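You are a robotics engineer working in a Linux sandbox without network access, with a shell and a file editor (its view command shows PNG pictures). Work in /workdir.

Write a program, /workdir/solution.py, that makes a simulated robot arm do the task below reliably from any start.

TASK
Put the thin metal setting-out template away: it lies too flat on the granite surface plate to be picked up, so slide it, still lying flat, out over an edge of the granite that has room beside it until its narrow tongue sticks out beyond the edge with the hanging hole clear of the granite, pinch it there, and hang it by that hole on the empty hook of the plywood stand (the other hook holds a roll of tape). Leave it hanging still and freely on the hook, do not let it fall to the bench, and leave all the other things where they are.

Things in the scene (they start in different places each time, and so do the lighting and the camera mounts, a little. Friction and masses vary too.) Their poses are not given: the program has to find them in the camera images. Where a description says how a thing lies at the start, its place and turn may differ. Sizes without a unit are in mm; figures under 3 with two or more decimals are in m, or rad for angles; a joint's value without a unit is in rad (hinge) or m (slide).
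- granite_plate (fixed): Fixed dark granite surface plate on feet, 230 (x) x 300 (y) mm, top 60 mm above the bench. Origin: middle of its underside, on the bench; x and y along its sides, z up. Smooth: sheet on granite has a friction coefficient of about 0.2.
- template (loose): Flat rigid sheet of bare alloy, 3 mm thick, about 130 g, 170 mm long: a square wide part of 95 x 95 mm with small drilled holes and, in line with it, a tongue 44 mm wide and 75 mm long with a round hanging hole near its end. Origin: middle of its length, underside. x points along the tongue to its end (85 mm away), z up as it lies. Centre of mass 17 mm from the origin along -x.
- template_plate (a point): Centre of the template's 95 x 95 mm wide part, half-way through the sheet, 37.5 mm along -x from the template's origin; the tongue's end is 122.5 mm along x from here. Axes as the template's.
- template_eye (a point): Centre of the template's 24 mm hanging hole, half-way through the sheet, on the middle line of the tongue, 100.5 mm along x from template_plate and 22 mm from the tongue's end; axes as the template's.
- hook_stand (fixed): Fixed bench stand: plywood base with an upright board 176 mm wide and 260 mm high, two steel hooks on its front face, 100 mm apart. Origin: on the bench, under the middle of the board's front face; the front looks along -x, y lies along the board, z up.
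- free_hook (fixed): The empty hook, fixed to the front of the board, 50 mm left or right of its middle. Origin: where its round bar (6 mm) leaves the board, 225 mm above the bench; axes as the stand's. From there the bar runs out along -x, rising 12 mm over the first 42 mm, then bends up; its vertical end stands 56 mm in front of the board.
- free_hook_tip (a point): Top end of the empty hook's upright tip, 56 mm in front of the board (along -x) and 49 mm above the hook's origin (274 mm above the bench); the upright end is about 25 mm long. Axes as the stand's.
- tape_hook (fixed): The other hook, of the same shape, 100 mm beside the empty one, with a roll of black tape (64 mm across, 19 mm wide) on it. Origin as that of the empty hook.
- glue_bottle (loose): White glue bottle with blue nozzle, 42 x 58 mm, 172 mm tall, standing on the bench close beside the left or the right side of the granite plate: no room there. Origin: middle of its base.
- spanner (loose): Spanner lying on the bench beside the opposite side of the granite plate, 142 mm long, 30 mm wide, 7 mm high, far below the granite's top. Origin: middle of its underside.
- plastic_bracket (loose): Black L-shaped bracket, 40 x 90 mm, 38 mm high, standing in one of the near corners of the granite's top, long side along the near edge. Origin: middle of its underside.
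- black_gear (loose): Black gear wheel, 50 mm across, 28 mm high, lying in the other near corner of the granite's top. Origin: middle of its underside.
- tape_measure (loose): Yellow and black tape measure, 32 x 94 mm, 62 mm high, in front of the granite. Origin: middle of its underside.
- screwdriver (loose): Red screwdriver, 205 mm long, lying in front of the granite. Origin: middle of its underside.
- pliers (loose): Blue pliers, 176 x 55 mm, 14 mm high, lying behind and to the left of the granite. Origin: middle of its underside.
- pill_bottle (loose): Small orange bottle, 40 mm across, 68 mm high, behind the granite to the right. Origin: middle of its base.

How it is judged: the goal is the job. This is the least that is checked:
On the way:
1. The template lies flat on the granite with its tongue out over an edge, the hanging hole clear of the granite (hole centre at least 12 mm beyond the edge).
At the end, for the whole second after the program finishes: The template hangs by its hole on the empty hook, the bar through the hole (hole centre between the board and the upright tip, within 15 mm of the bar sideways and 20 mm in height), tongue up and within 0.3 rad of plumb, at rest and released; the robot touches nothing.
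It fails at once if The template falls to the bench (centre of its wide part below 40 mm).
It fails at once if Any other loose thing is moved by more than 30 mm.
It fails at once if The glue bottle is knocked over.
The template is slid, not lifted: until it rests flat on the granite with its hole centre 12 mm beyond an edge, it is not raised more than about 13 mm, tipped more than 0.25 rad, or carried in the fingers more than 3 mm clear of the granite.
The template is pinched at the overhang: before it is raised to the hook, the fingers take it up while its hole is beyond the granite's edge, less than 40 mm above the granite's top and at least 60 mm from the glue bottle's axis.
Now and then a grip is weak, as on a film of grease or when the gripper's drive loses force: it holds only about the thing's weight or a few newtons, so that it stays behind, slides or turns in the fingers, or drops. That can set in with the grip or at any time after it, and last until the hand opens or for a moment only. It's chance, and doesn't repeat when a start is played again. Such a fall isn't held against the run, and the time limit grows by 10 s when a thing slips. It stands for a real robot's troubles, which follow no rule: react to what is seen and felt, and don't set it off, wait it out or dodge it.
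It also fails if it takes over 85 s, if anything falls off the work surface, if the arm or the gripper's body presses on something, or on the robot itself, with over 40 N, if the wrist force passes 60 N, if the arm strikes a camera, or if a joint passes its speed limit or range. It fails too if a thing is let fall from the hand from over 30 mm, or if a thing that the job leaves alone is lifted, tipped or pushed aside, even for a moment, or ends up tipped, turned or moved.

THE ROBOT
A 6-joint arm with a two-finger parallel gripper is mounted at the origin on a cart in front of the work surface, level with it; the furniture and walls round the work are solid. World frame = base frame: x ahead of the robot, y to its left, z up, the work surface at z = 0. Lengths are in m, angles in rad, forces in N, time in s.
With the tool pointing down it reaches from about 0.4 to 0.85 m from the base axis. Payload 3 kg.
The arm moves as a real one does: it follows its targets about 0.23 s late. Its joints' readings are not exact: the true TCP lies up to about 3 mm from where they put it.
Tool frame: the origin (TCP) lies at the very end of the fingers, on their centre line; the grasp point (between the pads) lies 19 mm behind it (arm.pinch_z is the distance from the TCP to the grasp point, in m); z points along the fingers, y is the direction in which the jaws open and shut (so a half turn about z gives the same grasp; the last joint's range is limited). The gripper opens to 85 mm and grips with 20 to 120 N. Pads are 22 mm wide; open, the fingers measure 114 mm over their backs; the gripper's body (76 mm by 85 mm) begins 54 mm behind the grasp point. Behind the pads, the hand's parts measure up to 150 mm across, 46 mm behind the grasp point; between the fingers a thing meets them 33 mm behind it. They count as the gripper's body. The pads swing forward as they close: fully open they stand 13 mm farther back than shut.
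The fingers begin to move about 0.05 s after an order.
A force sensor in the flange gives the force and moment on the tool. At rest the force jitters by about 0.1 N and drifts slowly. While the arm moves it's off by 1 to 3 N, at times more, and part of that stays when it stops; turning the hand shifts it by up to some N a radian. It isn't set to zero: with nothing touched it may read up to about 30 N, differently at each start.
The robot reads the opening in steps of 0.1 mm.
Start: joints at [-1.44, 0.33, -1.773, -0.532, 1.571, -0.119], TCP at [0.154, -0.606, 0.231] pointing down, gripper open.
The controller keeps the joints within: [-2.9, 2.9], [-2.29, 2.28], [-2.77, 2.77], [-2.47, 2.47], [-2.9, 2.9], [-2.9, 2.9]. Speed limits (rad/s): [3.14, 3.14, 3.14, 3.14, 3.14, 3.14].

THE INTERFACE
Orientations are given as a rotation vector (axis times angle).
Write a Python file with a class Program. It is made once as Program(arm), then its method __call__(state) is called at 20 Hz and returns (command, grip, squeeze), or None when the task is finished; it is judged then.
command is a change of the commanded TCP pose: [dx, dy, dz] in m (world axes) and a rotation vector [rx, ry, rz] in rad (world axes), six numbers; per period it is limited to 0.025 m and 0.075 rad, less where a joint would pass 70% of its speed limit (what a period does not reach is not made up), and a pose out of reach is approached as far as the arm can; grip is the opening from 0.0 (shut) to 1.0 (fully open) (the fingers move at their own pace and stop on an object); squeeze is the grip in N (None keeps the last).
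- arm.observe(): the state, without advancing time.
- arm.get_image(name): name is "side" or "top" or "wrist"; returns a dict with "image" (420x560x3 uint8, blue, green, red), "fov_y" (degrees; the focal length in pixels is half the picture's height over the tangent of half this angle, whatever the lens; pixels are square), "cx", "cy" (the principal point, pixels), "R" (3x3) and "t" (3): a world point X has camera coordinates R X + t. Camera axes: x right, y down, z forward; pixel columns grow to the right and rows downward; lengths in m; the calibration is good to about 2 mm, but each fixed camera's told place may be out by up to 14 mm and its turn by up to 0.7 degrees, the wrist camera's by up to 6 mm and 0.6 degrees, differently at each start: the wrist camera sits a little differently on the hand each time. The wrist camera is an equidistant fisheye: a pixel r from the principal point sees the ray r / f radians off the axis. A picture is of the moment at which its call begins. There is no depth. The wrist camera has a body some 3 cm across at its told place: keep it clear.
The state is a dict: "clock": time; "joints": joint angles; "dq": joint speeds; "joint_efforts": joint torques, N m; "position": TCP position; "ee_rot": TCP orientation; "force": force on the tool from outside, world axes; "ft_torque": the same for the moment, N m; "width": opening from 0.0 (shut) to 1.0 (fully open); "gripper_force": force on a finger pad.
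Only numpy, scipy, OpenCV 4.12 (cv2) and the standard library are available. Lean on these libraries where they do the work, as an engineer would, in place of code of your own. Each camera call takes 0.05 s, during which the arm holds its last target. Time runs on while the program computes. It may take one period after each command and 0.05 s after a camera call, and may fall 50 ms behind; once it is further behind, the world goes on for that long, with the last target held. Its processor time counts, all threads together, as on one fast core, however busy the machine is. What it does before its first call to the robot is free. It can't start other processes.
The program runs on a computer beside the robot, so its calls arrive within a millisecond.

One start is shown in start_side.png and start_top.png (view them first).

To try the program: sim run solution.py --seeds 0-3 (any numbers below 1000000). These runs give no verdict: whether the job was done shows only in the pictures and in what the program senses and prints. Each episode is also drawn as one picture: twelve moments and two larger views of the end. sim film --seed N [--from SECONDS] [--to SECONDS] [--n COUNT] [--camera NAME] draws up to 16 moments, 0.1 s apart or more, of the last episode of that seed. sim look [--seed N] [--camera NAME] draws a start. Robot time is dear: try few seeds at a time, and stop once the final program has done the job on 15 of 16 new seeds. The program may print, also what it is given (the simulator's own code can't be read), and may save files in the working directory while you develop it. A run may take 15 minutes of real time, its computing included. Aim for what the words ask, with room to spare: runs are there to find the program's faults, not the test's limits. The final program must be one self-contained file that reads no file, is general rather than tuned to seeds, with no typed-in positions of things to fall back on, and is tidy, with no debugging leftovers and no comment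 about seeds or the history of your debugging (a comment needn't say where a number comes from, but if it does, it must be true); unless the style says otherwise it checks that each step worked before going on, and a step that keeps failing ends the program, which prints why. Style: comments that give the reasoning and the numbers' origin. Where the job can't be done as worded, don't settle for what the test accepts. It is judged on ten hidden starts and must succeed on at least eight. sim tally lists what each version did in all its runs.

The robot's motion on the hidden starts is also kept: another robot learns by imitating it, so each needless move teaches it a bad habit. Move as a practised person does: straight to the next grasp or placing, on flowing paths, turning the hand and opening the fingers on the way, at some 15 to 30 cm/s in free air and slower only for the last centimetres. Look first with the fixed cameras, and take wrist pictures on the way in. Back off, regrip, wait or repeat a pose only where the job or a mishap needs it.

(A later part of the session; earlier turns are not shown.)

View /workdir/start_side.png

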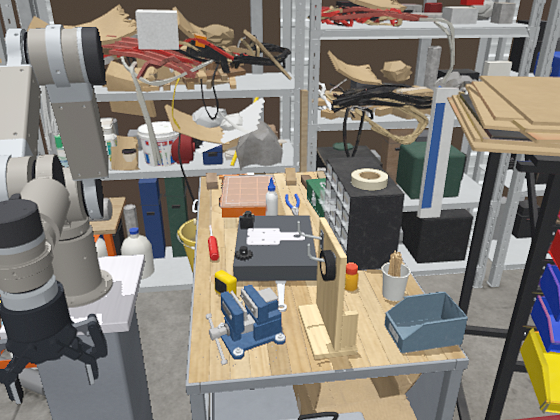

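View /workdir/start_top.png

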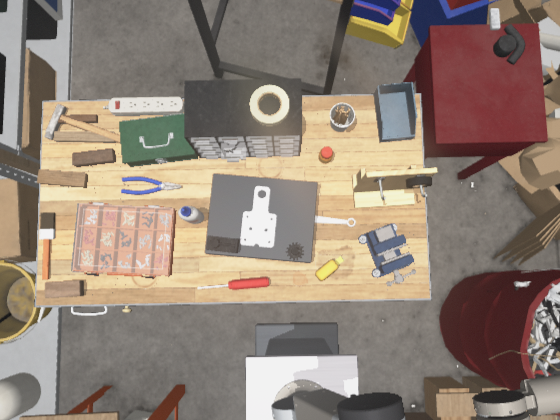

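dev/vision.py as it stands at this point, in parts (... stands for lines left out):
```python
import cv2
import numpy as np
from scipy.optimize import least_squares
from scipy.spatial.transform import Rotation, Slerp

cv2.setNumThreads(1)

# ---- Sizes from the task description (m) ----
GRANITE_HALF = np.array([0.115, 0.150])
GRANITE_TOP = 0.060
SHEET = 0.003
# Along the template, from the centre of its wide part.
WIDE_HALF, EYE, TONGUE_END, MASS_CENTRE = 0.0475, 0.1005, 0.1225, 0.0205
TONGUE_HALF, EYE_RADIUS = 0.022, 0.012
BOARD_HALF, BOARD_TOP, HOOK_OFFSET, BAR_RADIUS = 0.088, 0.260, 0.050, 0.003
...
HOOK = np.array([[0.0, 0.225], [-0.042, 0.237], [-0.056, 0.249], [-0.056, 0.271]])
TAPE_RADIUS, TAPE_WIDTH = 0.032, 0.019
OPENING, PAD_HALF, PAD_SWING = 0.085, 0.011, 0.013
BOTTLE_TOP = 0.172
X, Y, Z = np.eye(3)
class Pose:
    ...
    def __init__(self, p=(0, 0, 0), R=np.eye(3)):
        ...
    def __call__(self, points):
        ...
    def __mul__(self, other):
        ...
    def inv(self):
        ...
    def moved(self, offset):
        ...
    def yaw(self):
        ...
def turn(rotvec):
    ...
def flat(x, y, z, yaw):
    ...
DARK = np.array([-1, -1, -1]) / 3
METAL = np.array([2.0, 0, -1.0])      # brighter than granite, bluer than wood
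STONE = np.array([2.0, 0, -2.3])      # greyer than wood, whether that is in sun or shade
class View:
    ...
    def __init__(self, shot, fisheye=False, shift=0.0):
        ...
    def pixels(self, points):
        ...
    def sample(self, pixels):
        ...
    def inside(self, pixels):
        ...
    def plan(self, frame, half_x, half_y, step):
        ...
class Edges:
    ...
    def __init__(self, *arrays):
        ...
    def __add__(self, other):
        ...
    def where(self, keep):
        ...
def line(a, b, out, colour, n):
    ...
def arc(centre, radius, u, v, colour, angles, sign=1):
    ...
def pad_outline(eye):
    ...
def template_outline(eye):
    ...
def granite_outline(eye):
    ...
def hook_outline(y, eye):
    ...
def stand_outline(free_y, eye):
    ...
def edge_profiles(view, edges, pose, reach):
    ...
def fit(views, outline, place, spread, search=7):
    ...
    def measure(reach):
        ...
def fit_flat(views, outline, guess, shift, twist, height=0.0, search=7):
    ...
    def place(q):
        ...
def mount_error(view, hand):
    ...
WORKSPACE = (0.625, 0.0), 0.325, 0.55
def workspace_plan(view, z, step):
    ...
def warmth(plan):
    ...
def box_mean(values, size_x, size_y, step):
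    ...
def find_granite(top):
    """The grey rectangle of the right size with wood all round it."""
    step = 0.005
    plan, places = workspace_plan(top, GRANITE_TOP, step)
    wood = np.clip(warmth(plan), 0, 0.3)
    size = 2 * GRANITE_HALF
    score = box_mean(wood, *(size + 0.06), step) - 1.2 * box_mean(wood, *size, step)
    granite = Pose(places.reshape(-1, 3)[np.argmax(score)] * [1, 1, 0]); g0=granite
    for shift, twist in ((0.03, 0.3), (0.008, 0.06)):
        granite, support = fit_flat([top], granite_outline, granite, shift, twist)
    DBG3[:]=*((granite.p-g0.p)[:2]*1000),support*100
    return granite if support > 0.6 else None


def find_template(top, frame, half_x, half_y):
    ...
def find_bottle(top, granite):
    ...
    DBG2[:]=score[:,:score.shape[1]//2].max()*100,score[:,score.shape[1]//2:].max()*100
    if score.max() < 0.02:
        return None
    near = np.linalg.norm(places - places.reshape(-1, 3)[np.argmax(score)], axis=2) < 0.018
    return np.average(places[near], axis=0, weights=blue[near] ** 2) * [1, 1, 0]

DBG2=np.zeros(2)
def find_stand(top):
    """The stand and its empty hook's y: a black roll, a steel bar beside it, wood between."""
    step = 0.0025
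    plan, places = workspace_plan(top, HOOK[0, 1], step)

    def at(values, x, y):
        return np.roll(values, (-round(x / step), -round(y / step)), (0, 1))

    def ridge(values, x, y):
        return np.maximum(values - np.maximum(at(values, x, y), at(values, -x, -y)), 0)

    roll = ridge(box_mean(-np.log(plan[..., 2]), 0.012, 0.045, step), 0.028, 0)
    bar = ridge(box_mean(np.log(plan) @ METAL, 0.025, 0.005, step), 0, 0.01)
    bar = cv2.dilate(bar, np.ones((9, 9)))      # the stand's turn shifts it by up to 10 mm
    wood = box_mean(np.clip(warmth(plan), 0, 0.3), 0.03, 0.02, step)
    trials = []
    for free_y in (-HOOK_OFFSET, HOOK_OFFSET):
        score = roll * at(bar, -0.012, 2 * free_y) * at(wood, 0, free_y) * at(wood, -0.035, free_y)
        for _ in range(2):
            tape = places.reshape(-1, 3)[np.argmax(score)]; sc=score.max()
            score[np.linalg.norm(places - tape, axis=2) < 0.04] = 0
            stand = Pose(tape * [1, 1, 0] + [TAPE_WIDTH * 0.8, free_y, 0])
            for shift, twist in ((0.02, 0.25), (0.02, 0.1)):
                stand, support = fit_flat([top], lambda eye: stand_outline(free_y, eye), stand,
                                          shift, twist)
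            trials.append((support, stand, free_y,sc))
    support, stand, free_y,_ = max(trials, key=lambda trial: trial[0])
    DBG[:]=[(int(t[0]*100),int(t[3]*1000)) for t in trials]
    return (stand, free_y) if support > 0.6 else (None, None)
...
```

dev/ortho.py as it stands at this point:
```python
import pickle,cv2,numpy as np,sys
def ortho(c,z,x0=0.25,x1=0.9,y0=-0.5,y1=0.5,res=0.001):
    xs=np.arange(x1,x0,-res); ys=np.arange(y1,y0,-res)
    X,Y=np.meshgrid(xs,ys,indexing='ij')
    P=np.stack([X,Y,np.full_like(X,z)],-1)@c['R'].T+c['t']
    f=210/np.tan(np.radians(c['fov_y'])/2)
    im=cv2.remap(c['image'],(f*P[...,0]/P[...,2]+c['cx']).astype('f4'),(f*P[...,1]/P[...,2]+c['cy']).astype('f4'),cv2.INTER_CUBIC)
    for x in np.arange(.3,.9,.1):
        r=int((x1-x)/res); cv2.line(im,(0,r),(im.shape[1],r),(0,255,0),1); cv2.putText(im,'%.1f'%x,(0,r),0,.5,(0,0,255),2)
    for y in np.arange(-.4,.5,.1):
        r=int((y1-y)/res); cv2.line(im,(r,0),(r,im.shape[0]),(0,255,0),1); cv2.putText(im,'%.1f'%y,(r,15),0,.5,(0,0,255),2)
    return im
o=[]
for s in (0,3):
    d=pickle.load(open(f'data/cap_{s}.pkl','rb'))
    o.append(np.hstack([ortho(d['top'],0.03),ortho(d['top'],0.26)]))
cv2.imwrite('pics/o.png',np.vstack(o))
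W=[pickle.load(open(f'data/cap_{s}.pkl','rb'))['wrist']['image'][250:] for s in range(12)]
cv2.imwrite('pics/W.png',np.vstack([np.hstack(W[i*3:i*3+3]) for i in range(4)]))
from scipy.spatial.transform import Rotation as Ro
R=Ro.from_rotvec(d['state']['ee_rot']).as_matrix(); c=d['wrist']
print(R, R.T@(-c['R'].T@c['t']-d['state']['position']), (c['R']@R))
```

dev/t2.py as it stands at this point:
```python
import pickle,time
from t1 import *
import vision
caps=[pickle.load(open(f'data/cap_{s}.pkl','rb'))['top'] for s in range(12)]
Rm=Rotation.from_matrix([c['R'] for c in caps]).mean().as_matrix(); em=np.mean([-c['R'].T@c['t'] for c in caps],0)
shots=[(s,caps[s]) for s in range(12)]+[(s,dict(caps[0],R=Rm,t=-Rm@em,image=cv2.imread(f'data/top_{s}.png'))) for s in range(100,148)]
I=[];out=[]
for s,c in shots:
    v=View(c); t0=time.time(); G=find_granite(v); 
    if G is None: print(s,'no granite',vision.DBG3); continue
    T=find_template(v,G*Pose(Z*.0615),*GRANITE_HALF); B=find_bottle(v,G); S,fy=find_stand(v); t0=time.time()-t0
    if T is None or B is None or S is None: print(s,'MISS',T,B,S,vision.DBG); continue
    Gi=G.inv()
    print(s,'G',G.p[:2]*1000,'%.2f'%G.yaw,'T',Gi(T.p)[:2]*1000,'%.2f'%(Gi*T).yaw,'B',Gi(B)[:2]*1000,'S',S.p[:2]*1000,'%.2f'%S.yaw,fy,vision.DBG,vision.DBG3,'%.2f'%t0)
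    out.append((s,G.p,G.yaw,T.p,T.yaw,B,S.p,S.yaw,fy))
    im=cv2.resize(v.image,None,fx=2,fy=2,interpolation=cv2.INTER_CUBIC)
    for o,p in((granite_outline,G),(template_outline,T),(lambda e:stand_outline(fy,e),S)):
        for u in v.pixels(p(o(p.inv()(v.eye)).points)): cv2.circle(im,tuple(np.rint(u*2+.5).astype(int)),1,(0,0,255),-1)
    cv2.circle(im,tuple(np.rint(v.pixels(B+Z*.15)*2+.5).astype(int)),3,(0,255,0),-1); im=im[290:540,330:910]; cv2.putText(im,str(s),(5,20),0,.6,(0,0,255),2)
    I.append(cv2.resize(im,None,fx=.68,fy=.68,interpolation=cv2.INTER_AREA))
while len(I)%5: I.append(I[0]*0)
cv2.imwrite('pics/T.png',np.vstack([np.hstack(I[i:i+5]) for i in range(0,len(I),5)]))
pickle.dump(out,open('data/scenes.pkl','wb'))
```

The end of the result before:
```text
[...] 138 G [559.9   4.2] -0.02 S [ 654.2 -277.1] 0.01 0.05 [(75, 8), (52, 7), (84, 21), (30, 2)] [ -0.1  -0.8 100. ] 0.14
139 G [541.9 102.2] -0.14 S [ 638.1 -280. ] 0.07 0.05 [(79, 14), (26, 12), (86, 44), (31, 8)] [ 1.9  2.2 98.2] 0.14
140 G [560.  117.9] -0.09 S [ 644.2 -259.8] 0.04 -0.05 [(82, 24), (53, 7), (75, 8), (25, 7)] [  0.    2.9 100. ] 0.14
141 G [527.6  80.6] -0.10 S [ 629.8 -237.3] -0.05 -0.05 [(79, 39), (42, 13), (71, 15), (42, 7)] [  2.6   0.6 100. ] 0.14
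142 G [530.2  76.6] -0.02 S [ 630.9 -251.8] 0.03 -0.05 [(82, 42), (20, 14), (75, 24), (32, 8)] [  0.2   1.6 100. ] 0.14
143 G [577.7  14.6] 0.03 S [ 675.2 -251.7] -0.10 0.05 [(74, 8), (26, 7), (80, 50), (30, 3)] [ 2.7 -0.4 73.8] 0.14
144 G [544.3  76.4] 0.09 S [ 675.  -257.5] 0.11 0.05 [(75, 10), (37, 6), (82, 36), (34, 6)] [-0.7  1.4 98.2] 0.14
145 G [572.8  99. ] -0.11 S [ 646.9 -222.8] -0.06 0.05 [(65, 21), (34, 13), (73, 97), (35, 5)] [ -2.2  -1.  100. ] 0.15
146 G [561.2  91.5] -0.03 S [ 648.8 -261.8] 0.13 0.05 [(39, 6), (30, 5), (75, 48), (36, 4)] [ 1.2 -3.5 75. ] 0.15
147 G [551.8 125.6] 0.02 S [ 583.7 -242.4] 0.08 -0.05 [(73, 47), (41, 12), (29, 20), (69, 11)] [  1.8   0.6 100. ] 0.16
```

```bash
cd /workdir; python3 - <<'E'
s=open('dev/vision.py').read()
a=s.index('    trials = []'); 
s=s[:a]+'''    sides = (-HOOK_OFFSET, HOOK_OFFSET)
    score = np.array([roll * at(bar, -0.012, 2 * y) * at(wood, 0, y) * at(wood, -0.035, y)
                      for y in sides])
    for _ in range(3):
        side, i, j = np.unravel_index(np.argmax(score), score.shape)
        score[side, np.linalg.norm(places - places[i, j], axis=2) < 0.04] = 0
        stand = Pose(places[i, j] * [1, 1, 0] + [0.8 * TAPE_WIDTH, sides[side], 0])
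        for twist in (0.25, 0.1):
            stand, support = fit_flat([top], partial(stand_outline, sides[side]), stand,
                                      0.02, twist)
        if support > 0.6:
            # Of the places where a roll would hang, the brighter one has none.
            light = [top.sample(top.pixels(stand(np.array(
                [[(-0.7 * TAPE_WIDTH, y + dy, HOOK[0, 1]) for dy in (-0.02, 0.02)]])))).sum()
                for y in sides]
            DBG[:]=[round(support,2),round(float(max(light)/min(light)),2),int(side==np.argmax(light))]
            return stand, sides[np.argmax(light)]
    return None, None
DBG=[];DBG3=np.zeros(3)
'''
s="from functools import partial\n"+s.replace("    return granite if support > 0.6","    return granite if support > 0.45")
open('dev/vision.py','w').write(s)
E
cat >> dev/t2.py <<'E'
M=[]
for (s,c),o in zip(shots,out):
    p,_=View(c).plan(flat(*o[1],o[2])*Pose(Z*.075),.13,.17,.0005); g=p[...,1]; M.append(g/np.median(g[100:400,60:620]))
M=np.array(M); im=np.hstack([np.percentile(M,q,axis=0)[::-1,::-1] for q in (2,15)]); im=cv2.cvtColor(np.clip(im*200,0,255).astype('u1'),cv2.COLOR_GRAY2BGR)
for x in (-.05,-.06,-.07,-.115): r=int((.13-x)/.0005); cv2.line(im,(0,r),(1400,r),(0,0,255),1)
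cv2.imwrite('pics/o.png',im)
E
OMP_NUM_THREADS=1 python3 dev/t2.py | sed 's/G \[.*S \[[^]]*\]//; s/\[[^[]*$//; s/np.float64//' | paste - - - 
```

View /workdir/pics/o.png

```text
0  0.04 0.05 [(0.8), 1.86, 1] 	1  -0.08 0.05 [(0.8), 1.8, 1] 	2  -0.05 -0.05 [(0.82), 1.74, 1] 
3  0.11 -0.05 [(0.73), 2.33, 1] 	4  -0.04 0.05 [(0.78), 1.64, 1] 	5  -0.01 0.05 [(0.77), 1.41, 1] 
6  0.06 -0.05 [(0.78), 1.64, 1] 	7  0.05 0.05 [(0.83), 1.55, 1] 	8  -0.04 -0.05 [(0.77), 1.81, 1] 
9  0.10 0.05 [(0.82), 1.65, 1] 	10  -0.04 0.05 [(0.79), 2.0, 1] 	11  -0.02 0.05 [(0.85), 1.61, 1] 
100  -0.05 0.05 [(0.77), 1.44, 1] 	101  0.06 0.05 [(0.73), 1.46, 1] 	102  0.06 0.05 [(0.84), 1.61, 1] 
103  -0.08 -0.05 [(0.78), 1.49, 1] 	104  -0.01 -0.05 [(0.77), 1.96, 1] 	105  -0.03 0.05 [(0.78), 1.51, 1] 
106  0.06 0.05 [(0.91), 2.48, 1] 	107  -0.10 0.05 [(0.82), 1.58, 1] 	108  0.01 0.05 [(0.83), 1.6, 1] 
109  -0.11 -0.05 [(0.82), 1.7, 1] 	110  -0.10 -0.05 [(0.84), 1.77, 1] 	111  -0.07 -0.05 [(0.77), 2.61, 1] 
112  -0.07 -0.05 [(0.85), 1.88, 1] 	113  -0.07 0.05 [(0.74), 1.45, 1] 	114  0.03 0.05 [(0.8), 1.41, 1] 
115  -0.05 0.05 [(0.79), 1.47, 1] 	116  -0.14 0.05 [(0.77), 1.45, 1] 	117  -0.14 -0.05 [(0.79), 2.15, 1] 
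118  -0.10 -0.05 [(0.78), 2.36, 1] 	119  0.13 0.05 [(0.74), 1.69, 1] 	120  0.06 0.05 [(0.83), 1.47, 1] 
121  -0.11 -0.05 [(0.73), 1.64, 1] 	122  -0.10 -0.05 [(0.84), 1.23, 1] 	123  -0.08 -0.05 [(0.89), 1.62, 1] 
124  0.10 -0.05 [(0.83), 1.37, 1] 	125  0.06 -0.05 [(0.79), 1.44, 1] 	126  0.04 0.05 [(0.83), 1.69, 1] 
127  -0.03 -0.05 [(0.83), 1.74, 1] 	128  -0.01 0.05 [(0.88), 2.22, 1] 	129  -0.03 0.05 [(0.76), 1.71, 1] 
130  0.03 0.05 [(0.82), 1.61, 1] 	131  0.03 0.05 [(0.8), 1.6, 1] 	132  0.02 0.05 [(0.87), 2.33, 1] 
133  0.11 0.05 [(0.77), 1.85, 1] 	134  0.01 0.05 [(0.87), 1.81, 1] 	135  -0.13 0.05 [(0.78), 1.82, 1] 
136  -0.05 0.05 [(0.78), 1.47, 1] 	137  0.12 -0.05 [(0.83), 1.75, 1] 	138  0.01 0.05 [(0.84), 1.57, 1] 
139  0.07 0.05 [(0.87), 1.77, 1] 	140  0.04 -0.05 [(0.83), 2.04, 1] 	141  -0.05 -0.05 [(0.79), 1.92, 1] 
142  0.03 -0.05 [(0.83), 1.31, 1] 	143  -0.10 0.05 [(0.8), 1.81, 1] 	144  0.11 0.05 [(0.83), 1.59, 1] 
145  -0.06 0.05 [(0.73), 1.52, 1] 	146  0.13 0.05 [(0.76), 1.55, 1] 	147  0.08 -0.05 [(0.73), 1.97, 1]
```

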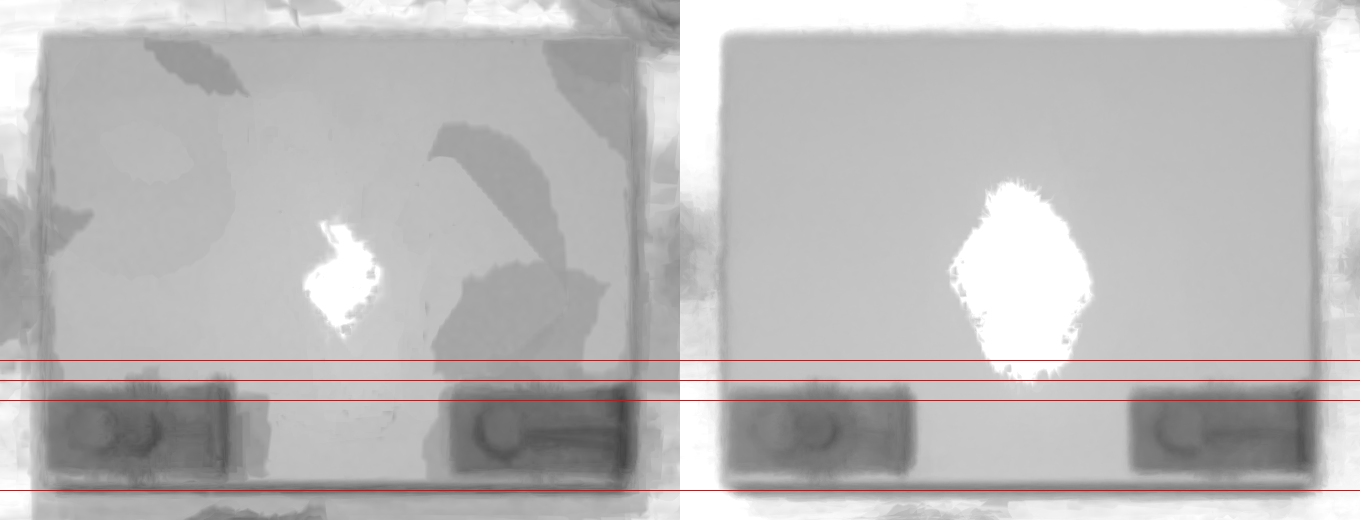

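```bash
cd /workdir; python3 - <<'E'
import re
s=open('dev/vision.py').read()
s=s.replace("; g0=granite","")
s="".join(l for l in s.splitlines(True) if 'DBG' not in l)
s=s.replace("from functools import partial\n","")
s=s[s.index("# ---- Sizes"):].rstrip()+"\n"
s=re.sub(r"\n\n+def find_stand","\n\n\ndef find_stand",s)
open('dev/p1_vision.py','w').write(s)
E
cat > dev/p0_head.py <<'E'
"""Slide the setting-out template over the granite's edge, pinch its tongue, hang it up."""
from collections import deque
from functools import partial

import cv2
import numpy as np
from scipy.optimize import least_squares
from scipy.spatial.distance import cdist
from scipy.spatial.transform import Rotation

cv2.setNumThreads(1)

E
cat > dev/p2_plan.py <<'E'


# ======================================================================================
# Planning
# ======================================================================================

DOWN = np.diag([1.0, -1.0, -1.0])       # the hand pointing down, its camera towards +x
PRESS_AT, PRESS_GAP = 0.010, 0.050      # press between the wide part's and the mass's centre
PINCH_AT = EYE - 0.030                  # half-way between the hole's rim and the shoulders
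PINCH_GAP, PINCH_DEPTH = 0.062, 0.011   # 9 mm beside the tongue; half a pad's width deep
CORNER = np.array([-0.057, 0.052])      # gear and bracket keep to x below, |y| above this
ROOM = 0.018                            # clearance wanted in free air

# The hand as balls (x, y, z, radius) in the tool frame: fingers, knuckles, body and wrist,
# and the camera with its mounting error.
HAND = np.array([(0, s * y, z, r) for s in (-1, 1) for y, z, r in (
    (0.036, -0.015, 0.012), (0.044, -0.040, 0.016), (0.052, -0.065, 0.02), (0.045, -0.095, 0.02))]
    + [(0, 0, z, 0.043) for z in np.arange(-0.11, -0.27, -0.03)]
    + [(0.085, -0.005, -0.143, 0.021)])

# The template's rim as points in its own frame.
RIM = np.vstack([np.linspace((x0, s * y0, 0), (x1, s * y1, 0), n) for s in (-1, 1)
                 for x0, y0, x1, y1, n in (
                     (-WIDE_HALF, 0.008, -WIDE_HALF, 0.040, 4),
                     (-0.040, WIDE_HALF, 0.040, WIDE_HALF, 7),
                     (WIDE_HALF, 0.040, WIDE_HALF, 0.040, 1),
                     (0.065, TONGUE_HALF, TONGUE_END - 0.003, TONGUE_HALF - 0.002, 4))])


def pad_setback(gap):
    """How far behind the TCP the finger ends are: they swing on an arc as the hand opens."""
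    return np.interp(gap, (0, 0.02, 0.044, 0.062, OPENING), (0, 0, 0.002, 0.0057, PAD_SWING))


def press_pose():
    """The hand in the template's frame with both fingertips on the wide part."""
    return Pose((PRESS_AT, 0, SHEET / 2 - pad_setback(PRESS_GAP)), DOWN)


def pinch_pose(lean, back=0.0):
    """The hand in the template's frame, astride the tongue and leaning over its end."""
    R = turn(lean * Y) @ DOWN
    return Pose(PINCH_AT * X + R[:, 2] * (PINCH_DEPTH + pad_setback(2 * TONGUE_HALF) - back), R)


def obstacles(stand, free_y, bottle):
    """Balls (x, y, z, radius) for the board's rim, the tape, its hook and the glue bottle."""
    board = [(0.006, y, z, 0.008) for y in np.linspace(-0.082, 0.082, 12)
             for z in np.arange(BOARD_TOP - 0.006, 0.1, -0.025)]
    tape = [(-0.014, -free_y + 0.022 * np.cos(a), 0.213 + 0.022 * np.sin(a), 0.012)
            for a in np.arange(10) * np.pi / 5]
    balls = np.vstack([board, tape, hook_balls(-free_y)])
    balls[:, :3] = stand(balls[:, :3])
    body = [(*bottle[:2], z, 0.029) for z in np.arange(0.03, 0.11, 0.015)]
    nozzle = [(*bottle[:2], z, r) for z, r in ((0.125, 0.02), (0.145, 0.014), (0.165, 0.008))]
    return np.vstack([balls, body, nozzle])


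def hook_balls(y):
    return np.array([(x, y, z, BAR_RADIUS) for a, b in zip(HOOK, HOOK[1:])
                     for x, z in np.linspace(a, b, 5)])


def clearance(pose, balls, others):
    return np.min(cdist(pose(balls[:, :3]), others[:, :3]) - balls[:, 3:] - others[:, 3])


def plan_pinch(granite, stand, free_y, bottle):
    """Where to leave the template (granite's frame) and how far the hand leans to pinch it.

    At the hook the arm can pitch the hand only about 1 rad forward, so the hand takes the
    tongue leaning outward, as far as there is room. Beside the stand the lean is held to
    0.45 rad, which keeps the camera above the 110 mm high vice, and the tongue may point a
    little towards the robot, to lean past the hooks.
    """
    side = -np.sign(granite.inv()(bottle)[1])
    by_stand = side == np.sign(granite.inv()(stand.p)[1])
    free_hook = hook_balls(free_y)
    free_hook[:, :3] = stand(free_hook[:, :3])
    others = np.vstack([obstacles(stand, free_y, bottle), free_hook])
    options = []
    for lean in (0.45, 0.37, 0.29, 0.2, 0.1) if by_stand else (0.58,):
        for skew in (0.0, 0.12, 0.24):
            # The fingers reach 67 mm in from the tongue's end and 40 mm to each side. This
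            # overhang leaves them 7 mm; the centre of mass stays 18 mm or more inside.
            overhang = 0.074 + 0.040 * np.tan(skew)
            crossing = flat(0.002, side * GRANITE_HALF[1], GRANITE_TOP + SHEET / 2,
                            side * (np.pi / 2 + skew))
            site = crossing * Pose((overhang - TONGUE_END) * X)
            hand = granite * site * pinch_pose(lean)
            room = min(clearance(hand.moved(up * Z), HAND, others) for up in (0, 0.025, 0.05))
            options.append((min(room, ROOM), site, lean))
    return max(options, key=lambda option: option[0])[1:]


def plan_slide(start, end):
    """A short, smooth way over the granite (its frame) past the things in the near corners."""
    ends = np.array([(*pose.p[:2], pose.yaw) for pose in (start, end)])
    # Turn the way that takes the tongue round the far side, away from those things.
    straight = np.linspace(*ends, 12)
    side = np.sign(end.p[1])

    def cost(free):
        path = np.vstack([ends[0], free.reshape(-1, 3), ends[1]])
        x, y, yaw = path[1:-1].T[..., None]
        px = x + RIM[:, 0] * np.cos(yaw) - RIM[:, 1] * np.sin(yaw)
        py = y + RIM[:, 0] * np.sin(yaw) + RIM[:, 1] * np.cos(yaw)
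        gap = np.hypot(np.maximum(px - CORNER[0], 0), np.maximum(CORNER[1] - np.abs(py), 0))
        gap -= np.maximum(np.minimum(CORNER[0] - px, np.abs(py) - CORNER[1]), 0)
        trespass = (0.012 - gap.min(axis=1), px.max(axis=1) - GRANITE_HALF[0] - 0.003,
                    (-side * py).max(axis=1) - GRANITE_HALF[1])
        steps = path * (1, 1, 0.07)     # a turn counts as the way of the wide part's corners
        return np.concatenate([np.diff(steps, axis=0).ravel(), np.diff(steps, 2, axis=0).ravel(),
                               5 * np.maximum(trespass, 0).ravel()])

    free = least_squares(cost, straight[1:-1].ravel(), x_scale=np.tile((1, 1, 14), 10),
                         max_nfev=25).x
    return [flat(x, y, end.p[2], yaw) for x, y, yaw in free.reshape(-1, 3)] + [end]


def elbow_and_wrist(hand):
    """Joint 4's angle for a hand pose. The link lengths are fitted to the arm's readings."""
    shoulder, offset, upper, fore, link, tool = 0.2755, 0.0742, 0.3619, 0.3148, 0.232, 0.2269
    wrist = hand(-tool * Z)
    base = turn(Z * (np.arctan2(wrist[1], wrist[0]) - np.arcsin(offset / np.hypot(*wrist[:2]))))
    wrist, pointing = wrist @ base, hand.R[:, 2] @ base
    slope = np.arctan2(-pointing[2], pointing[0])
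    r, h = wrist[0] - link * np.sin(slope), wrist[2] - link * np.cos(slope) - shoulder
    elbow = np.arccos(np.clip((r * r + h * h - upper ** 2 - fore ** 2) / (2 * upper * fore), -1, 1))
    lift = np.arctan2(r, h) - np.arctan2(fore * np.sin(elbow), upper + fore * np.cos(elbow))
    return slope - lift - elbow


def on_hook(free_y, x, z, tilt, swing):
    """The template in the stand's frame: hole at (x, z), tongue tilted up, turned by swing."""
    return Pose((x, free_y, z), turn(swing * Z) @ turn(-tilt * Y)) * Pose(-EYE * X)


def plan_hanging(stand, free_y, bottle, held):
    """The template's way down the hook (stand's frame), from above the tip to hanging.

    The hole follows the bar, and the sheet stays roughly square to it: fairly flat on the
    upright, plumb at the end. If the glue bottle is in the wide part's way, the sheet
    comes in turned aside and straightens last.
    """
    others = obstacles(stand, free_y, bottle)
    (tip_x, tip_z), rest_x = HOOK[3], -0.032
    rest_z = np.interp(-rest_x, -HOOK[:2, 0], HOOK[:2, 1]) - (EYE_RADIUS - BAR_RADIUS) + 0.002
    rim = np.c_[RIM, np.zeros(len(RIM))][RIM[:, 0] < EYE - 0.03]
    grasp = held.inv()

    # Plumb if joint 4 allows it; turning the sheet a little eases that joint.
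    for tilt, last_swing in [(t, s) for t in np.arange(np.pi / 2, 0.9, -0.04) for s in (0, 0.2)]:
        last = on_hook(free_y, rest_x, rest_z, tilt, last_swing)
        if elbow_and_wrist(stand * last * grasp) > -2.40:
            break

    options = []
    for swing in np.arange(last_swing, 0.9, 0.15):
        way = [on_hook(free_y, *key) for key in (
            (tip_x, tip_z + 0.018, 0.50, swing), (tip_x, tip_z - 0.008, 0.50, swing),
            (*HOOK[2] + (0.001, 0), 0.68, swing), (*HOOK[1] + (0, 0.001), 0.98, swing),
            (rest_x - 0.003, rest_z + 0.007, min(1.25, tilt), swing))] + [last]
        trial = [stand * between(a, b, u) for a, b in zip(way, way[1:]) for u in (0.3, 0.6, 1)]
        room = min(min(clearance(pose, rim, others[others[:, 3] > 0.013]),
                       clearance(pose * grasp, HAND, others)) for pose in trial)
        options.append((min(room, ROOM), way))
    return max(options, key=lambda option: option[0])[1]


def rotvec(R):
    return Rotation.from_matrix(R).as_rotvec()


def between(a, b, u):
    return Pose(a.p + u * (b.p - a.p), turn(u * rotvec(b.R @ a.R.T)) @ a.R)
E
cat > dev/t3.py <<'E'
import pickle,time,ik
exec("".join(open('dev/'+f).read() for f in ('p0_head.py','p1_vision.py','p2_plan.py')))
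np.set_printoptions(precision=2,suppress=True,linewidth=200)
def sheet_dist(P): # distance of points (template frame) to the solid sheet
    x,y,z=P.T; y=abs(y)
    d=np.minimum(np.maximum(np.maximum(abs(x),y)-WIDE_HALF,0),np.maximum(np.maximum(np.maximum(-x,x-TONGUE_END),y-TONGUE_HALF),0))
    d=np.maximum(d,EYE_RADIUS-np.hypot(x-EYE,y)); return np.hypot(d,np.maximum(abs(z)-SHEET/2,0))
im=np.zeros((2000,1980,3),'u1')
for n,(s,gp,gy,tp,ty,B,sp,sy,fy) in enumerate(pickle.load(open('data/scenes.pkl','rb'))):
    G,T,S=flat(*gp,gy),flat(*tp,ty),flat(*sp,sy); t0=time.time()
    site,lean=plan_pinch(G,S,fy,B); t1=time.time(); sl=plan_slide(G.inv()*T,site); t2=time.time()
    held=pinch_pose(lean).inv(); way=plan_hanging(S,fy,B,held); t3=time.time()
    O=obstacles(S,fy,B); hb=np.array([(x,fy,z) for a,b in zip(HOOK,HOOK[1:]) for x,z in np.linspace(a,b,40)])
    O2=np.vstack([O,np.c_[S(hb),np.full(len(hb),.003)]])
    tr=[between(a*Pose(EYE*X),b*Pose(EYE*X),u)*Pose(-EYE*X) for a,b in zip(way,way[1:]) for u in np.linspace(0,1,8)]
    rim=np.c_[RIM,np.zeros(len(RIM))]
    cs=[min(sheet_dist(p.inv()(hb)).min()-.003 for p in tr[k*8:k*8+8]) for k in range(5)]
    def palm(P):
        x,y,z=P.T; k=lambda hx,zz: np.hypot(np.maximum(abs(x)-hx,0),np.maximum(z-zz,0))
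        return np.minimum(k(.02,-.054),k(.038,-.075)).min()-.003
    pa=min(palm((p*held.inv()).inv()(hb)) for p in tr)
    q,j4,_=ik.ik((S*way[-1]*held.inv()).p,Rotation.from_matrix((S*way[-1]*held.inv()).R))
    print(s,'lean %.2f skew %.2f room %3.0f |'%(lean,abs(site.yaw)-np.pi/2,1000*clearance(G*site*pinch_pose(lean),HAND,O2)),
      'swing %.2f %.2f off %2.0f bottle %3.0f hand %3.0f palm %.0f'%(way[0].yaw,np.arctan2(-way[-1].R[0,1],way[-1].R[1,1]),90-np.degrees(np.arcsin(way[-1].R[2,0]-1e-9)),1000*min(clearance(S*p,rim,O[-9:]) for p in tr),1000*min(clearance(S*p*held.inv(),HAND,O) for p in tr),pa*1000),(np.array(cs)*1000).round(0),q[3:5],j4,'%.2f %.2f %.2f'%(t1-t0,t2-t1,t3-t2))
    if n<30:
        o=np.array([n%5*396+198,n//5*330+165]); px=lambda P:np.rint(o-P[:,1::-1]*1000).astype('i4')
        cv2.polylines(im,[px(np.array([[.115,.15],[.115,-.15],[-.115,-.15],[-.115,.15]]))],1,(255,255,255))
        for k in(-1,1): cv2.fillPoly(im,[px(np.array([[-.057,k*.15],[-.057,k*.052],[-.115,k*.052],[-.115,k*.15]]))],(0,0,160))
        for k,p in enumerate([G.inv()*T]+sl): cv2.polylines(im,[px(p(np.vstack([RIM[:16],RIM[:15:-1]])))],1,(255-k*20,k*20+30,0))
        cv2.polylines(im,[px(np.array([p.p for p in [G.inv()*T]+sl]))],0,(0,255,255),2)
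cv2.imwrite('pics/o.png',im)
E
OMP_NUM_THREADS=1 python3 dev/t3.py
```

View /workdir/pics/o.png

```text
0 lean 0.58 skew 0.00 room 330 | swing 0.20 0.20 off  0 bottle  16 hand  14 palm -3 [7. 6. 6. 8. 1.] [-2.3   2.31] [ 0.28 -0.14  0.16] 0.00 0.04 0.01
1 lean 0.45 skew 0.00 room  31 | swing 0.20 0.20 off  9 bottle 384 hand  18 palm 1 [7. 6. 6. 8. 2.] [-2.38  2.05] [ 0.33 -0.09  0.14] 0.00 0.03 0.01
2 lean 0.45 skew 0.00 room  26 | swing 0.00 -0.00 off  0 bottle 479 hand  20 palm 1 [7. 6. 6. 8. 1.] [-2.29  2.18] [ 0.37 -0.24  0.09] 0.00 0.03 0.01
3 lean 0.10 skew 0.12 room  24 | swing 0.20 0.20 off 11 bottle 490 hand  19 palm 17 [7. 6. 6. 8. 2.] [-2.37  2.61] [ 0.32 -0.23  0.07] 0.00 0.03 0.01
4 lean 0.45 skew 0.12 room  32 | swing 0.20 0.20 off 14 bottle 375 hand  19 palm 1 [7. 6. 6. 8. 2.] [-2.34  2.12] [ 0.27 -0.09  0.18] 0.00 0.04 0.01
5 lean 0.45 skew 0.12 room  31 | swing 0.20 0.20 off  5 bottle 376 hand  16 palm 1 [7. 6. 6. 8. 2.] [-2.4   2.24] [ 0.32 -0.13  0.13] 0.00 0.04 0.01
6 lean 0.58 skew 0.00 room 331 | swing 0.00 -0.00 off  0 bottle  72 hand  20 palm -3 [7. 6. 6. 8. 1.] [-2.18  2.2 ] [ 0.34 -0.2   0.14] 0.00 0.02 0.01
7 lean 0.58 skew 0.00 room 330 | swing 0.00 -0.00 off  0 bottle  18 hand  20 palm -3 [7. 6. 6. 8. 1.] [-2.39  2.12] [ 0.31 -0.14  0.14] 0.00 0.03 0.01
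8 lean 0.45 skew 0.00 room  24 | swing 0.00 -0.00 off  0 bottle 485 hand  20 palm 1 [7. 6. 6. 8. 1.] [-2.38  2.15] [ 0.36 -0.2   0.09] 0.00 0.04 0.01
9 lean 0.45 skew 0.12 room  29 | swing 0.20 0.20 off  0 bottle 437 hand  14 palm 1 [7. 6. 6. 8. 1.] [-2.27  2.4 ] [ 0.35 -0.18  0.11] 0.00 0.04 0.01
10 lean 0.58 skew 0.00 room 332 | swing 0.20 0.20 off  0 bottle  23 hand  14 palm -3 [7. 6. 6. 8. 1.] [-2.29  2.21] [ 0.32 -0.15  0.15] 0.00 0.03 0.01
11 lean 0.45 skew 0.00 room  33 | swing 0.20 0.20 off  2 bottle 438 hand  15 palm 1 [7. 6. 6. 8. 2.] [-2.38  2.3 ] [ 0.32 -0.16  0.12] 0.00 0.03 0.01
100 lean 0.58 skew 0.00 room 330 | swing 0.65 0.20 off  0 bottle   8 hand   2 palm -1 [7. 6. 6. 6. 1.] [-2.32  2.18] [ 0.33 -0.13  0.14] 0.00 0.02 0.01
101 lean 0.58 skew 0.00 room 328 | swing 0.35 0.20 off  0 bottle  11 hand  14 palm -3 [7. 6. 6. 8. 1.] [-2.25  2.3 ] [ 0.3  -0.14  0.16] 0.00 0.03 0.01
102 lean 0.58 skew 0.00 room 327 | swing 0.45 -0.00 off  0 bottle   6 hand  12 palm -3 [7. 6. 6. 7. 1.] [-2.35  2.08] [ 0.34 -0.13  0.13] 0.00 0.04 0.01
103 lean 0.45 skew 0.00 room  30 | swing 0.20 0.20 off  0 bottle 508 hand  13 palm 1 [7. 6. 6. 8. 1.] [-2.32  2.35] [ 0.33 -0.21  0.11] 0.00 0.03 0.01
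104 lean 0.45 skew 0.24 room  29 | swing 0.00 -0.00 off  0 bottle 465 hand  20 palm 1 [7. 6. 6. 8. 1.] [-2.32  2.2 ] [ 0.36 -0.22  0.09] 0.00 0.03 0.01
105 lean 0.58 skew 0.00 room 330 | swing 0.45 -0.00 off  0 bottle  20 hand  12 palm -3 [7. 6. 6. 7. 1.] [-2.31  1.99] [ 0.37 -0.13  0.13] 0.00 0.04 0.01
106 lean 0.58 skew 0.00 room 333 | swing 0.50 0.20 off  0 bottle  13 hand  10 palm -2 [7. 6. 6. 7. 1.] [-2.23  2.31] [ 0.3  -0.15  0.16] 0.00 0.04 0.01
107 lean 0.20 skew 0.24 room  20 | swing 0.20 0.20 off 18 bottle 385 hand  22 palm 13 [7. 6. 6. 8. 2.] [-2.4  2.2] [ 0.33 -0.15  0.12] 0.00 0.03 0.01
108 lean 0.45 skew 0.00 room  30 | swing 0.20 0.20 off  2 bottle 396 hand  15 palm 1 [7. 6. 6. 8. 2.] [-2.38  2.3 ] [ 0.32 -0.15  0.12] 0.00 0.03 0.01
109 lean 0.58 skew 0.00 room 335 | swing 0.20 0.20 off  0 bottle 123 hand  13 palm -3 [7. 6. 6. 8. 1.] [-2.23  2.33] [ 0.26 -0.2   0.16] 0.00 0.04 0.01
110 lean 0.58 skew 0.00 room 332 | swing 0.00 -0.00 off  0 bottle  98 hand  20 palm -3 [7. 6. 6. 8. 1.] [-2.39  2.13] [ 0.28 -0.18  0.14] 0.00 0.04 0.01
111 lean 0.45 skew 0.24 room  32 | swing 0.00 -0.00 off  0 bottle 473 hand  20 palm 1 [7. 6. 6. 8. 1.] [-2.28  2.2 ] [ 0.36 -0.25  0.09] 0.00 0.03 0.01
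112 lean 0.45 skew 0.00 room  28 | swing 0.00 -0.00 off  0 bottle 447 hand  20 palm 1 [7. 6. 6. 8. 1.] [-2.38  2.15] [ 0.35 -0.21  0.09] 0.00 0.03 0.01
113 lean 0.45 skew 0.24 room  31 | swing 0.20 0.20 off 11 bottle 352 hand  19 palm 1 [7. 6. 6. 8. 2.] [-2.37  2.08] [ 0.3  -0.09  0.16] 0.00 0.03 0.01
114 lean 0.45 skew 0.00 room  35 | swing 0.20 0.20 off  0 bottle 438 hand  14 palm 1 [7. 6. 6. 8. 1.] [-2.39  2.35] [ 0.33 -0.17  0.11] 0.00 0.03 0.01
115 lean 0.45 skew 0.00 room  27 | swing 0.20 0.20 off  7 bottle 389 hand  17 palm 1 [7. 6. 6. 8. 2.] [-2.37  2.18] [ 0.32 -0.13  0.14] 0.00 0.03 0.01
116 lean 0.45 skew 0.12 room  23 | swing 0.20 0.20 off  7 bottle 411 hand  17 palm 1 [7. 6. 6. 8. 2.] [-2.38  2.11] [ 0.33 -0.13  0.13] 0.00 0.03 0.01
117 lean 0.45 skew 0.24 room  31 | swing 0.20 0.20 off  0 bottle 498 hand  13 palm 1 [7. 6. 6. 8. 1.] [-2.29  2.33] [ 0.33 -0.24  0.1 ] 0.00 0.03 0.01
118 lean 0.58 skew 0.00 room 329 | swing 0.20 0.20 off  0 bottle 121 hand  13 palm -3 [7. 6. 6. 8. 1.] [-2.34  2.3 ] [ 0.26 -0.17  0.16] 0.00 0.04 0.01
119 lean 0.45 skew 0.12 room  22 | swing 0.20 0.20 off  5 bottle 416 hand  16 palm 1 [7. 6. 6. 8. 2.] [-2.35  2.37] [ 0.29 -0.13  0.15] 0.00 0.02 0.01
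120 lean 0.58 skew 0.00 room 331 | swing 0.15 -0.00 off  0 bottle  20 hand  20 palm -3 [7. 6. 6. 8. 1.] [-2.36  2.1 ] [ 0.33 -0.13  0.13] 0.00 0.03 0.01
121 lean 0.45 skew 0.12 room  26 | swing 0.20 0.20 off  0 bottle 452 hand  13 palm 1 [7. 6. 6. 8. 1.] [-2.33  2.31] [ 0.34 -0.22  0.1 ] 0.00 0.03 0.01
122 lean 0.58 skew 0.00 room 333 | swing 0.00 -0.00 off  0 bottle  99 hand  20 palm -3 [7. 6. 6. 8. 1.] [-2.27  2.05] [ 0.35 -0.19  0.13] 0.00 0.04 0.01
123 lean 0.45 skew 0.00 room  24 | swing 0.00 -0.00 off  0 bottle 468 hand  20 palm 1 [7. 6. 6. 8. 1.] [-2.4   2.12] [ 0.36 -0.2   0.09] 0.00 0.03 0.01
124 lean 0.58 skew 0.00 room 330 | swing 0.00 -0.00 off  0 bottle 110 hand  20 palm -3 [7. 6. 6. 8. 1.] [-2.05  2.28] [ 0.33 -0.23  0.15] 0.00 0.04 0.01
125 lean 0.45 skew 0.24 room  23 | swing 0.00 -0.00 off  0 bottle 515 hand  20 palm 1 [7. 6. 6. 8. 1.] [-2.32  2.32] [ 0.33 -0.23  0.1 ] 0.00 0.04 0.01
126 lean 0.45 skew 0.12 room  21 | swing 0.20 0.20 off  5 bottle 387 hand  16 palm 1 [7. 6. 6. 8. 2.] [-2.37  2.23] [ 0.33 -0.12  0.13] 0.00 0.03 0.01
127 lean 0.10 skew 0.12 room  22 | swing 0.20 0.20 off 14 bottle 481 hand  20 palm 17 [7. 6. 6. 8. 2.] [-2.38  2.42] [ 0.36 -0.23  0.07] 0.00 0.04 0.01
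128 lean 0.45 skew 0.12 room  31 | swing 0.20 0.20 off  5 bottle 366 hand  16 palm 1 [7. 6. 6. 8. 2.] [-2.36  2.15] [ 0.36 -0.11  0.12] 0.00 0.03 0.01
129 lean 0.45 skew 0.12 room  30 | swing 0.20 0.20 off  7 bottle 379 hand  17 palm 1 [7. 6. 6. 8. 2.] [-2.35  2.23] [ 0.3  -0.14  0.14] 0.00 0.03 0.01
130 lean 0.58 skew 0.00 room 332 | swing 0.15 -0.00 off  0 bottle  21 hand  20 palm -3 [7. 6. 6. 8. 1.] [-2.33  2.07] [ 0.35 -0.14  0.13] 0.00 0.03 0.01
131 lean 0.45 skew 0.00 room  31 | swing 0.20 0.20 off  2 bottle 379 hand  15 palm 1 [7. 6. 6. 8. 2.] [-2.39  2.27] [ 0.34 -0.13  0.11] 0.00 0.03 0.01
132 lean 0.45 skew 0.24 room  23 | swing 0.20 0.20 off  0 bottle 457 hand  14 palm 1 [7. 6. 6. 8. 1.] [-2.38  2.33] [ 0.34 -0.16  0.1 ] 0.00 0.03 0.01
133 lean 0.45 skew 0.00 room  19 | swing 0.20 0.20 off  0 bottle 426 hand  14 palm 1 [7. 6. 6. 8. 1.] [-2.35  2.45] [ 0.3  -0.16  0.12] 0.00 0.03 0.01
134 lean 0.29 skew 0.24 room  22 | swing 0.20 0.20 off 16 bottle 417 hand  21 palm 9 [7. 6. 6. 8. 2.] [-2.36  2.32] [ 0.27 -0.14  0.16] 0.00 0.03 0.01
135 lean 0.45 skew 0.00 room  39 | swing 0.20 0.20 off  5 bottle 397 hand  16 palm 1 [7. 6. 6. 8. 2.] [-2.37  2.13] [ 0.35 -0.14  0.12] 0.00 0.03 0.01
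136 lean 0.58 skew 0.00 room 331 | swing 0.35 0.20 off  0 bottle  25 hand  14 palm -3 [7. 6. 6. 8. 1.] [-2.28  2.21] [ 0.32 -0.15  0.14] 0.00 0.04 0.01
137 lean 0.45 skew 0.12 room  26 | swing 0.00 -0.00 off  0 bottle 516 hand  20 palm 1 [7. 6. 6. 8. 1.] [-2.19  2.37] [ 0.35 -0.25  0.11] 0.00 0.03 0.01
138 lean 0.58 skew 0.00 room 329 | swing 0.75 -0.00 off  0 bottle   1 hand  -2 palm -0 [7. 6. 5. 5. 1.] [-2.37  2.09] [ 0.32 -0.14  0.13] 0.00 0.03 0.01
139 lean 0.45 skew 0.00 room  50 | swing 0.20 0.20 off  0 bottle 450 hand  14 palm 1 [7. 6. 6. 8. 1.] [-2.34  2.45] [ 0.3  -0.18  0.12] 0.00 0.03 0.01
140 lean 0.45 skew 0.00 room  26 | swing 0.00 -0.00 off  0 bottle 551 hand  20 palm 1 [7. 6. 6. 8. 1.] [-2.36  2.29] [ 0.33 -0.22  0.1 ] 0.00 0.04 0.01
141 lean 0.45 skew 0.00 room  26 | swing 0.20 0.20 off  0 bottle 492 hand  13 palm 1 [7. 6. 6. 8. 1.] [-2.35  2.4 ] [ 0.3  -0.21  0.11] 0.00 0.03 0.01
142 lean 0.45 skew 0.24 room  31 | swing 0.20 0.20 off  0 bottle 502 hand  13 palm 1 [7. 6. 6. 8. 1.] [-2.21  2.48] [ 0.3  -0.22  0.13] 0.00 0.02 0.01
143 lean 0.45 skew 0.24 room  19 | swing 0.20 0.20 off  5 bottle 340 hand  16 palm 1 [7. 6. 6. 8. 2.] [-2.37  2.15] [ 0.35 -0.14  0.12] 0.00 0.04 0.01
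144 lean 0.45 skew 0.24 room  30 | swing 0.20 0.20 off  0 bottle 418 hand  14 palm 1 [7. 6. 6. 8. 1.] [-2.29  2.42] [ 0.34 -0.17  0.12] 0.00 0.04 0.01
145 lean 0.58 skew 0.00 room 333 | swing 0.50 0.20 off  0 bottle   8 hand  10 palm -2 [7. 6. 6. 7. 1.] [-2.4   2.15] [ 0.31 -0.11  0.14] 0.00 0.03 0.01
146 lean 0.58 skew 0.00 room 334 | swing 0.00 -0.00 off  0 bottle  37 hand  20 palm -3 [7. 6. 6. 8. 1.] [-2.33  2.2 ] [ 0.31 -0.14  0.14] 0.00 0.04 0.01
147 lean 0.58 skew 0.00 room 336 | swing 0.00 -0.00 off  0 bottle 142 hand  20 palm -3 [7. 6. 6. 8. 1.] [-2.29  2.3 ] [ 0.26 -0.18  0.16] 0.00 0.04 0.01
```

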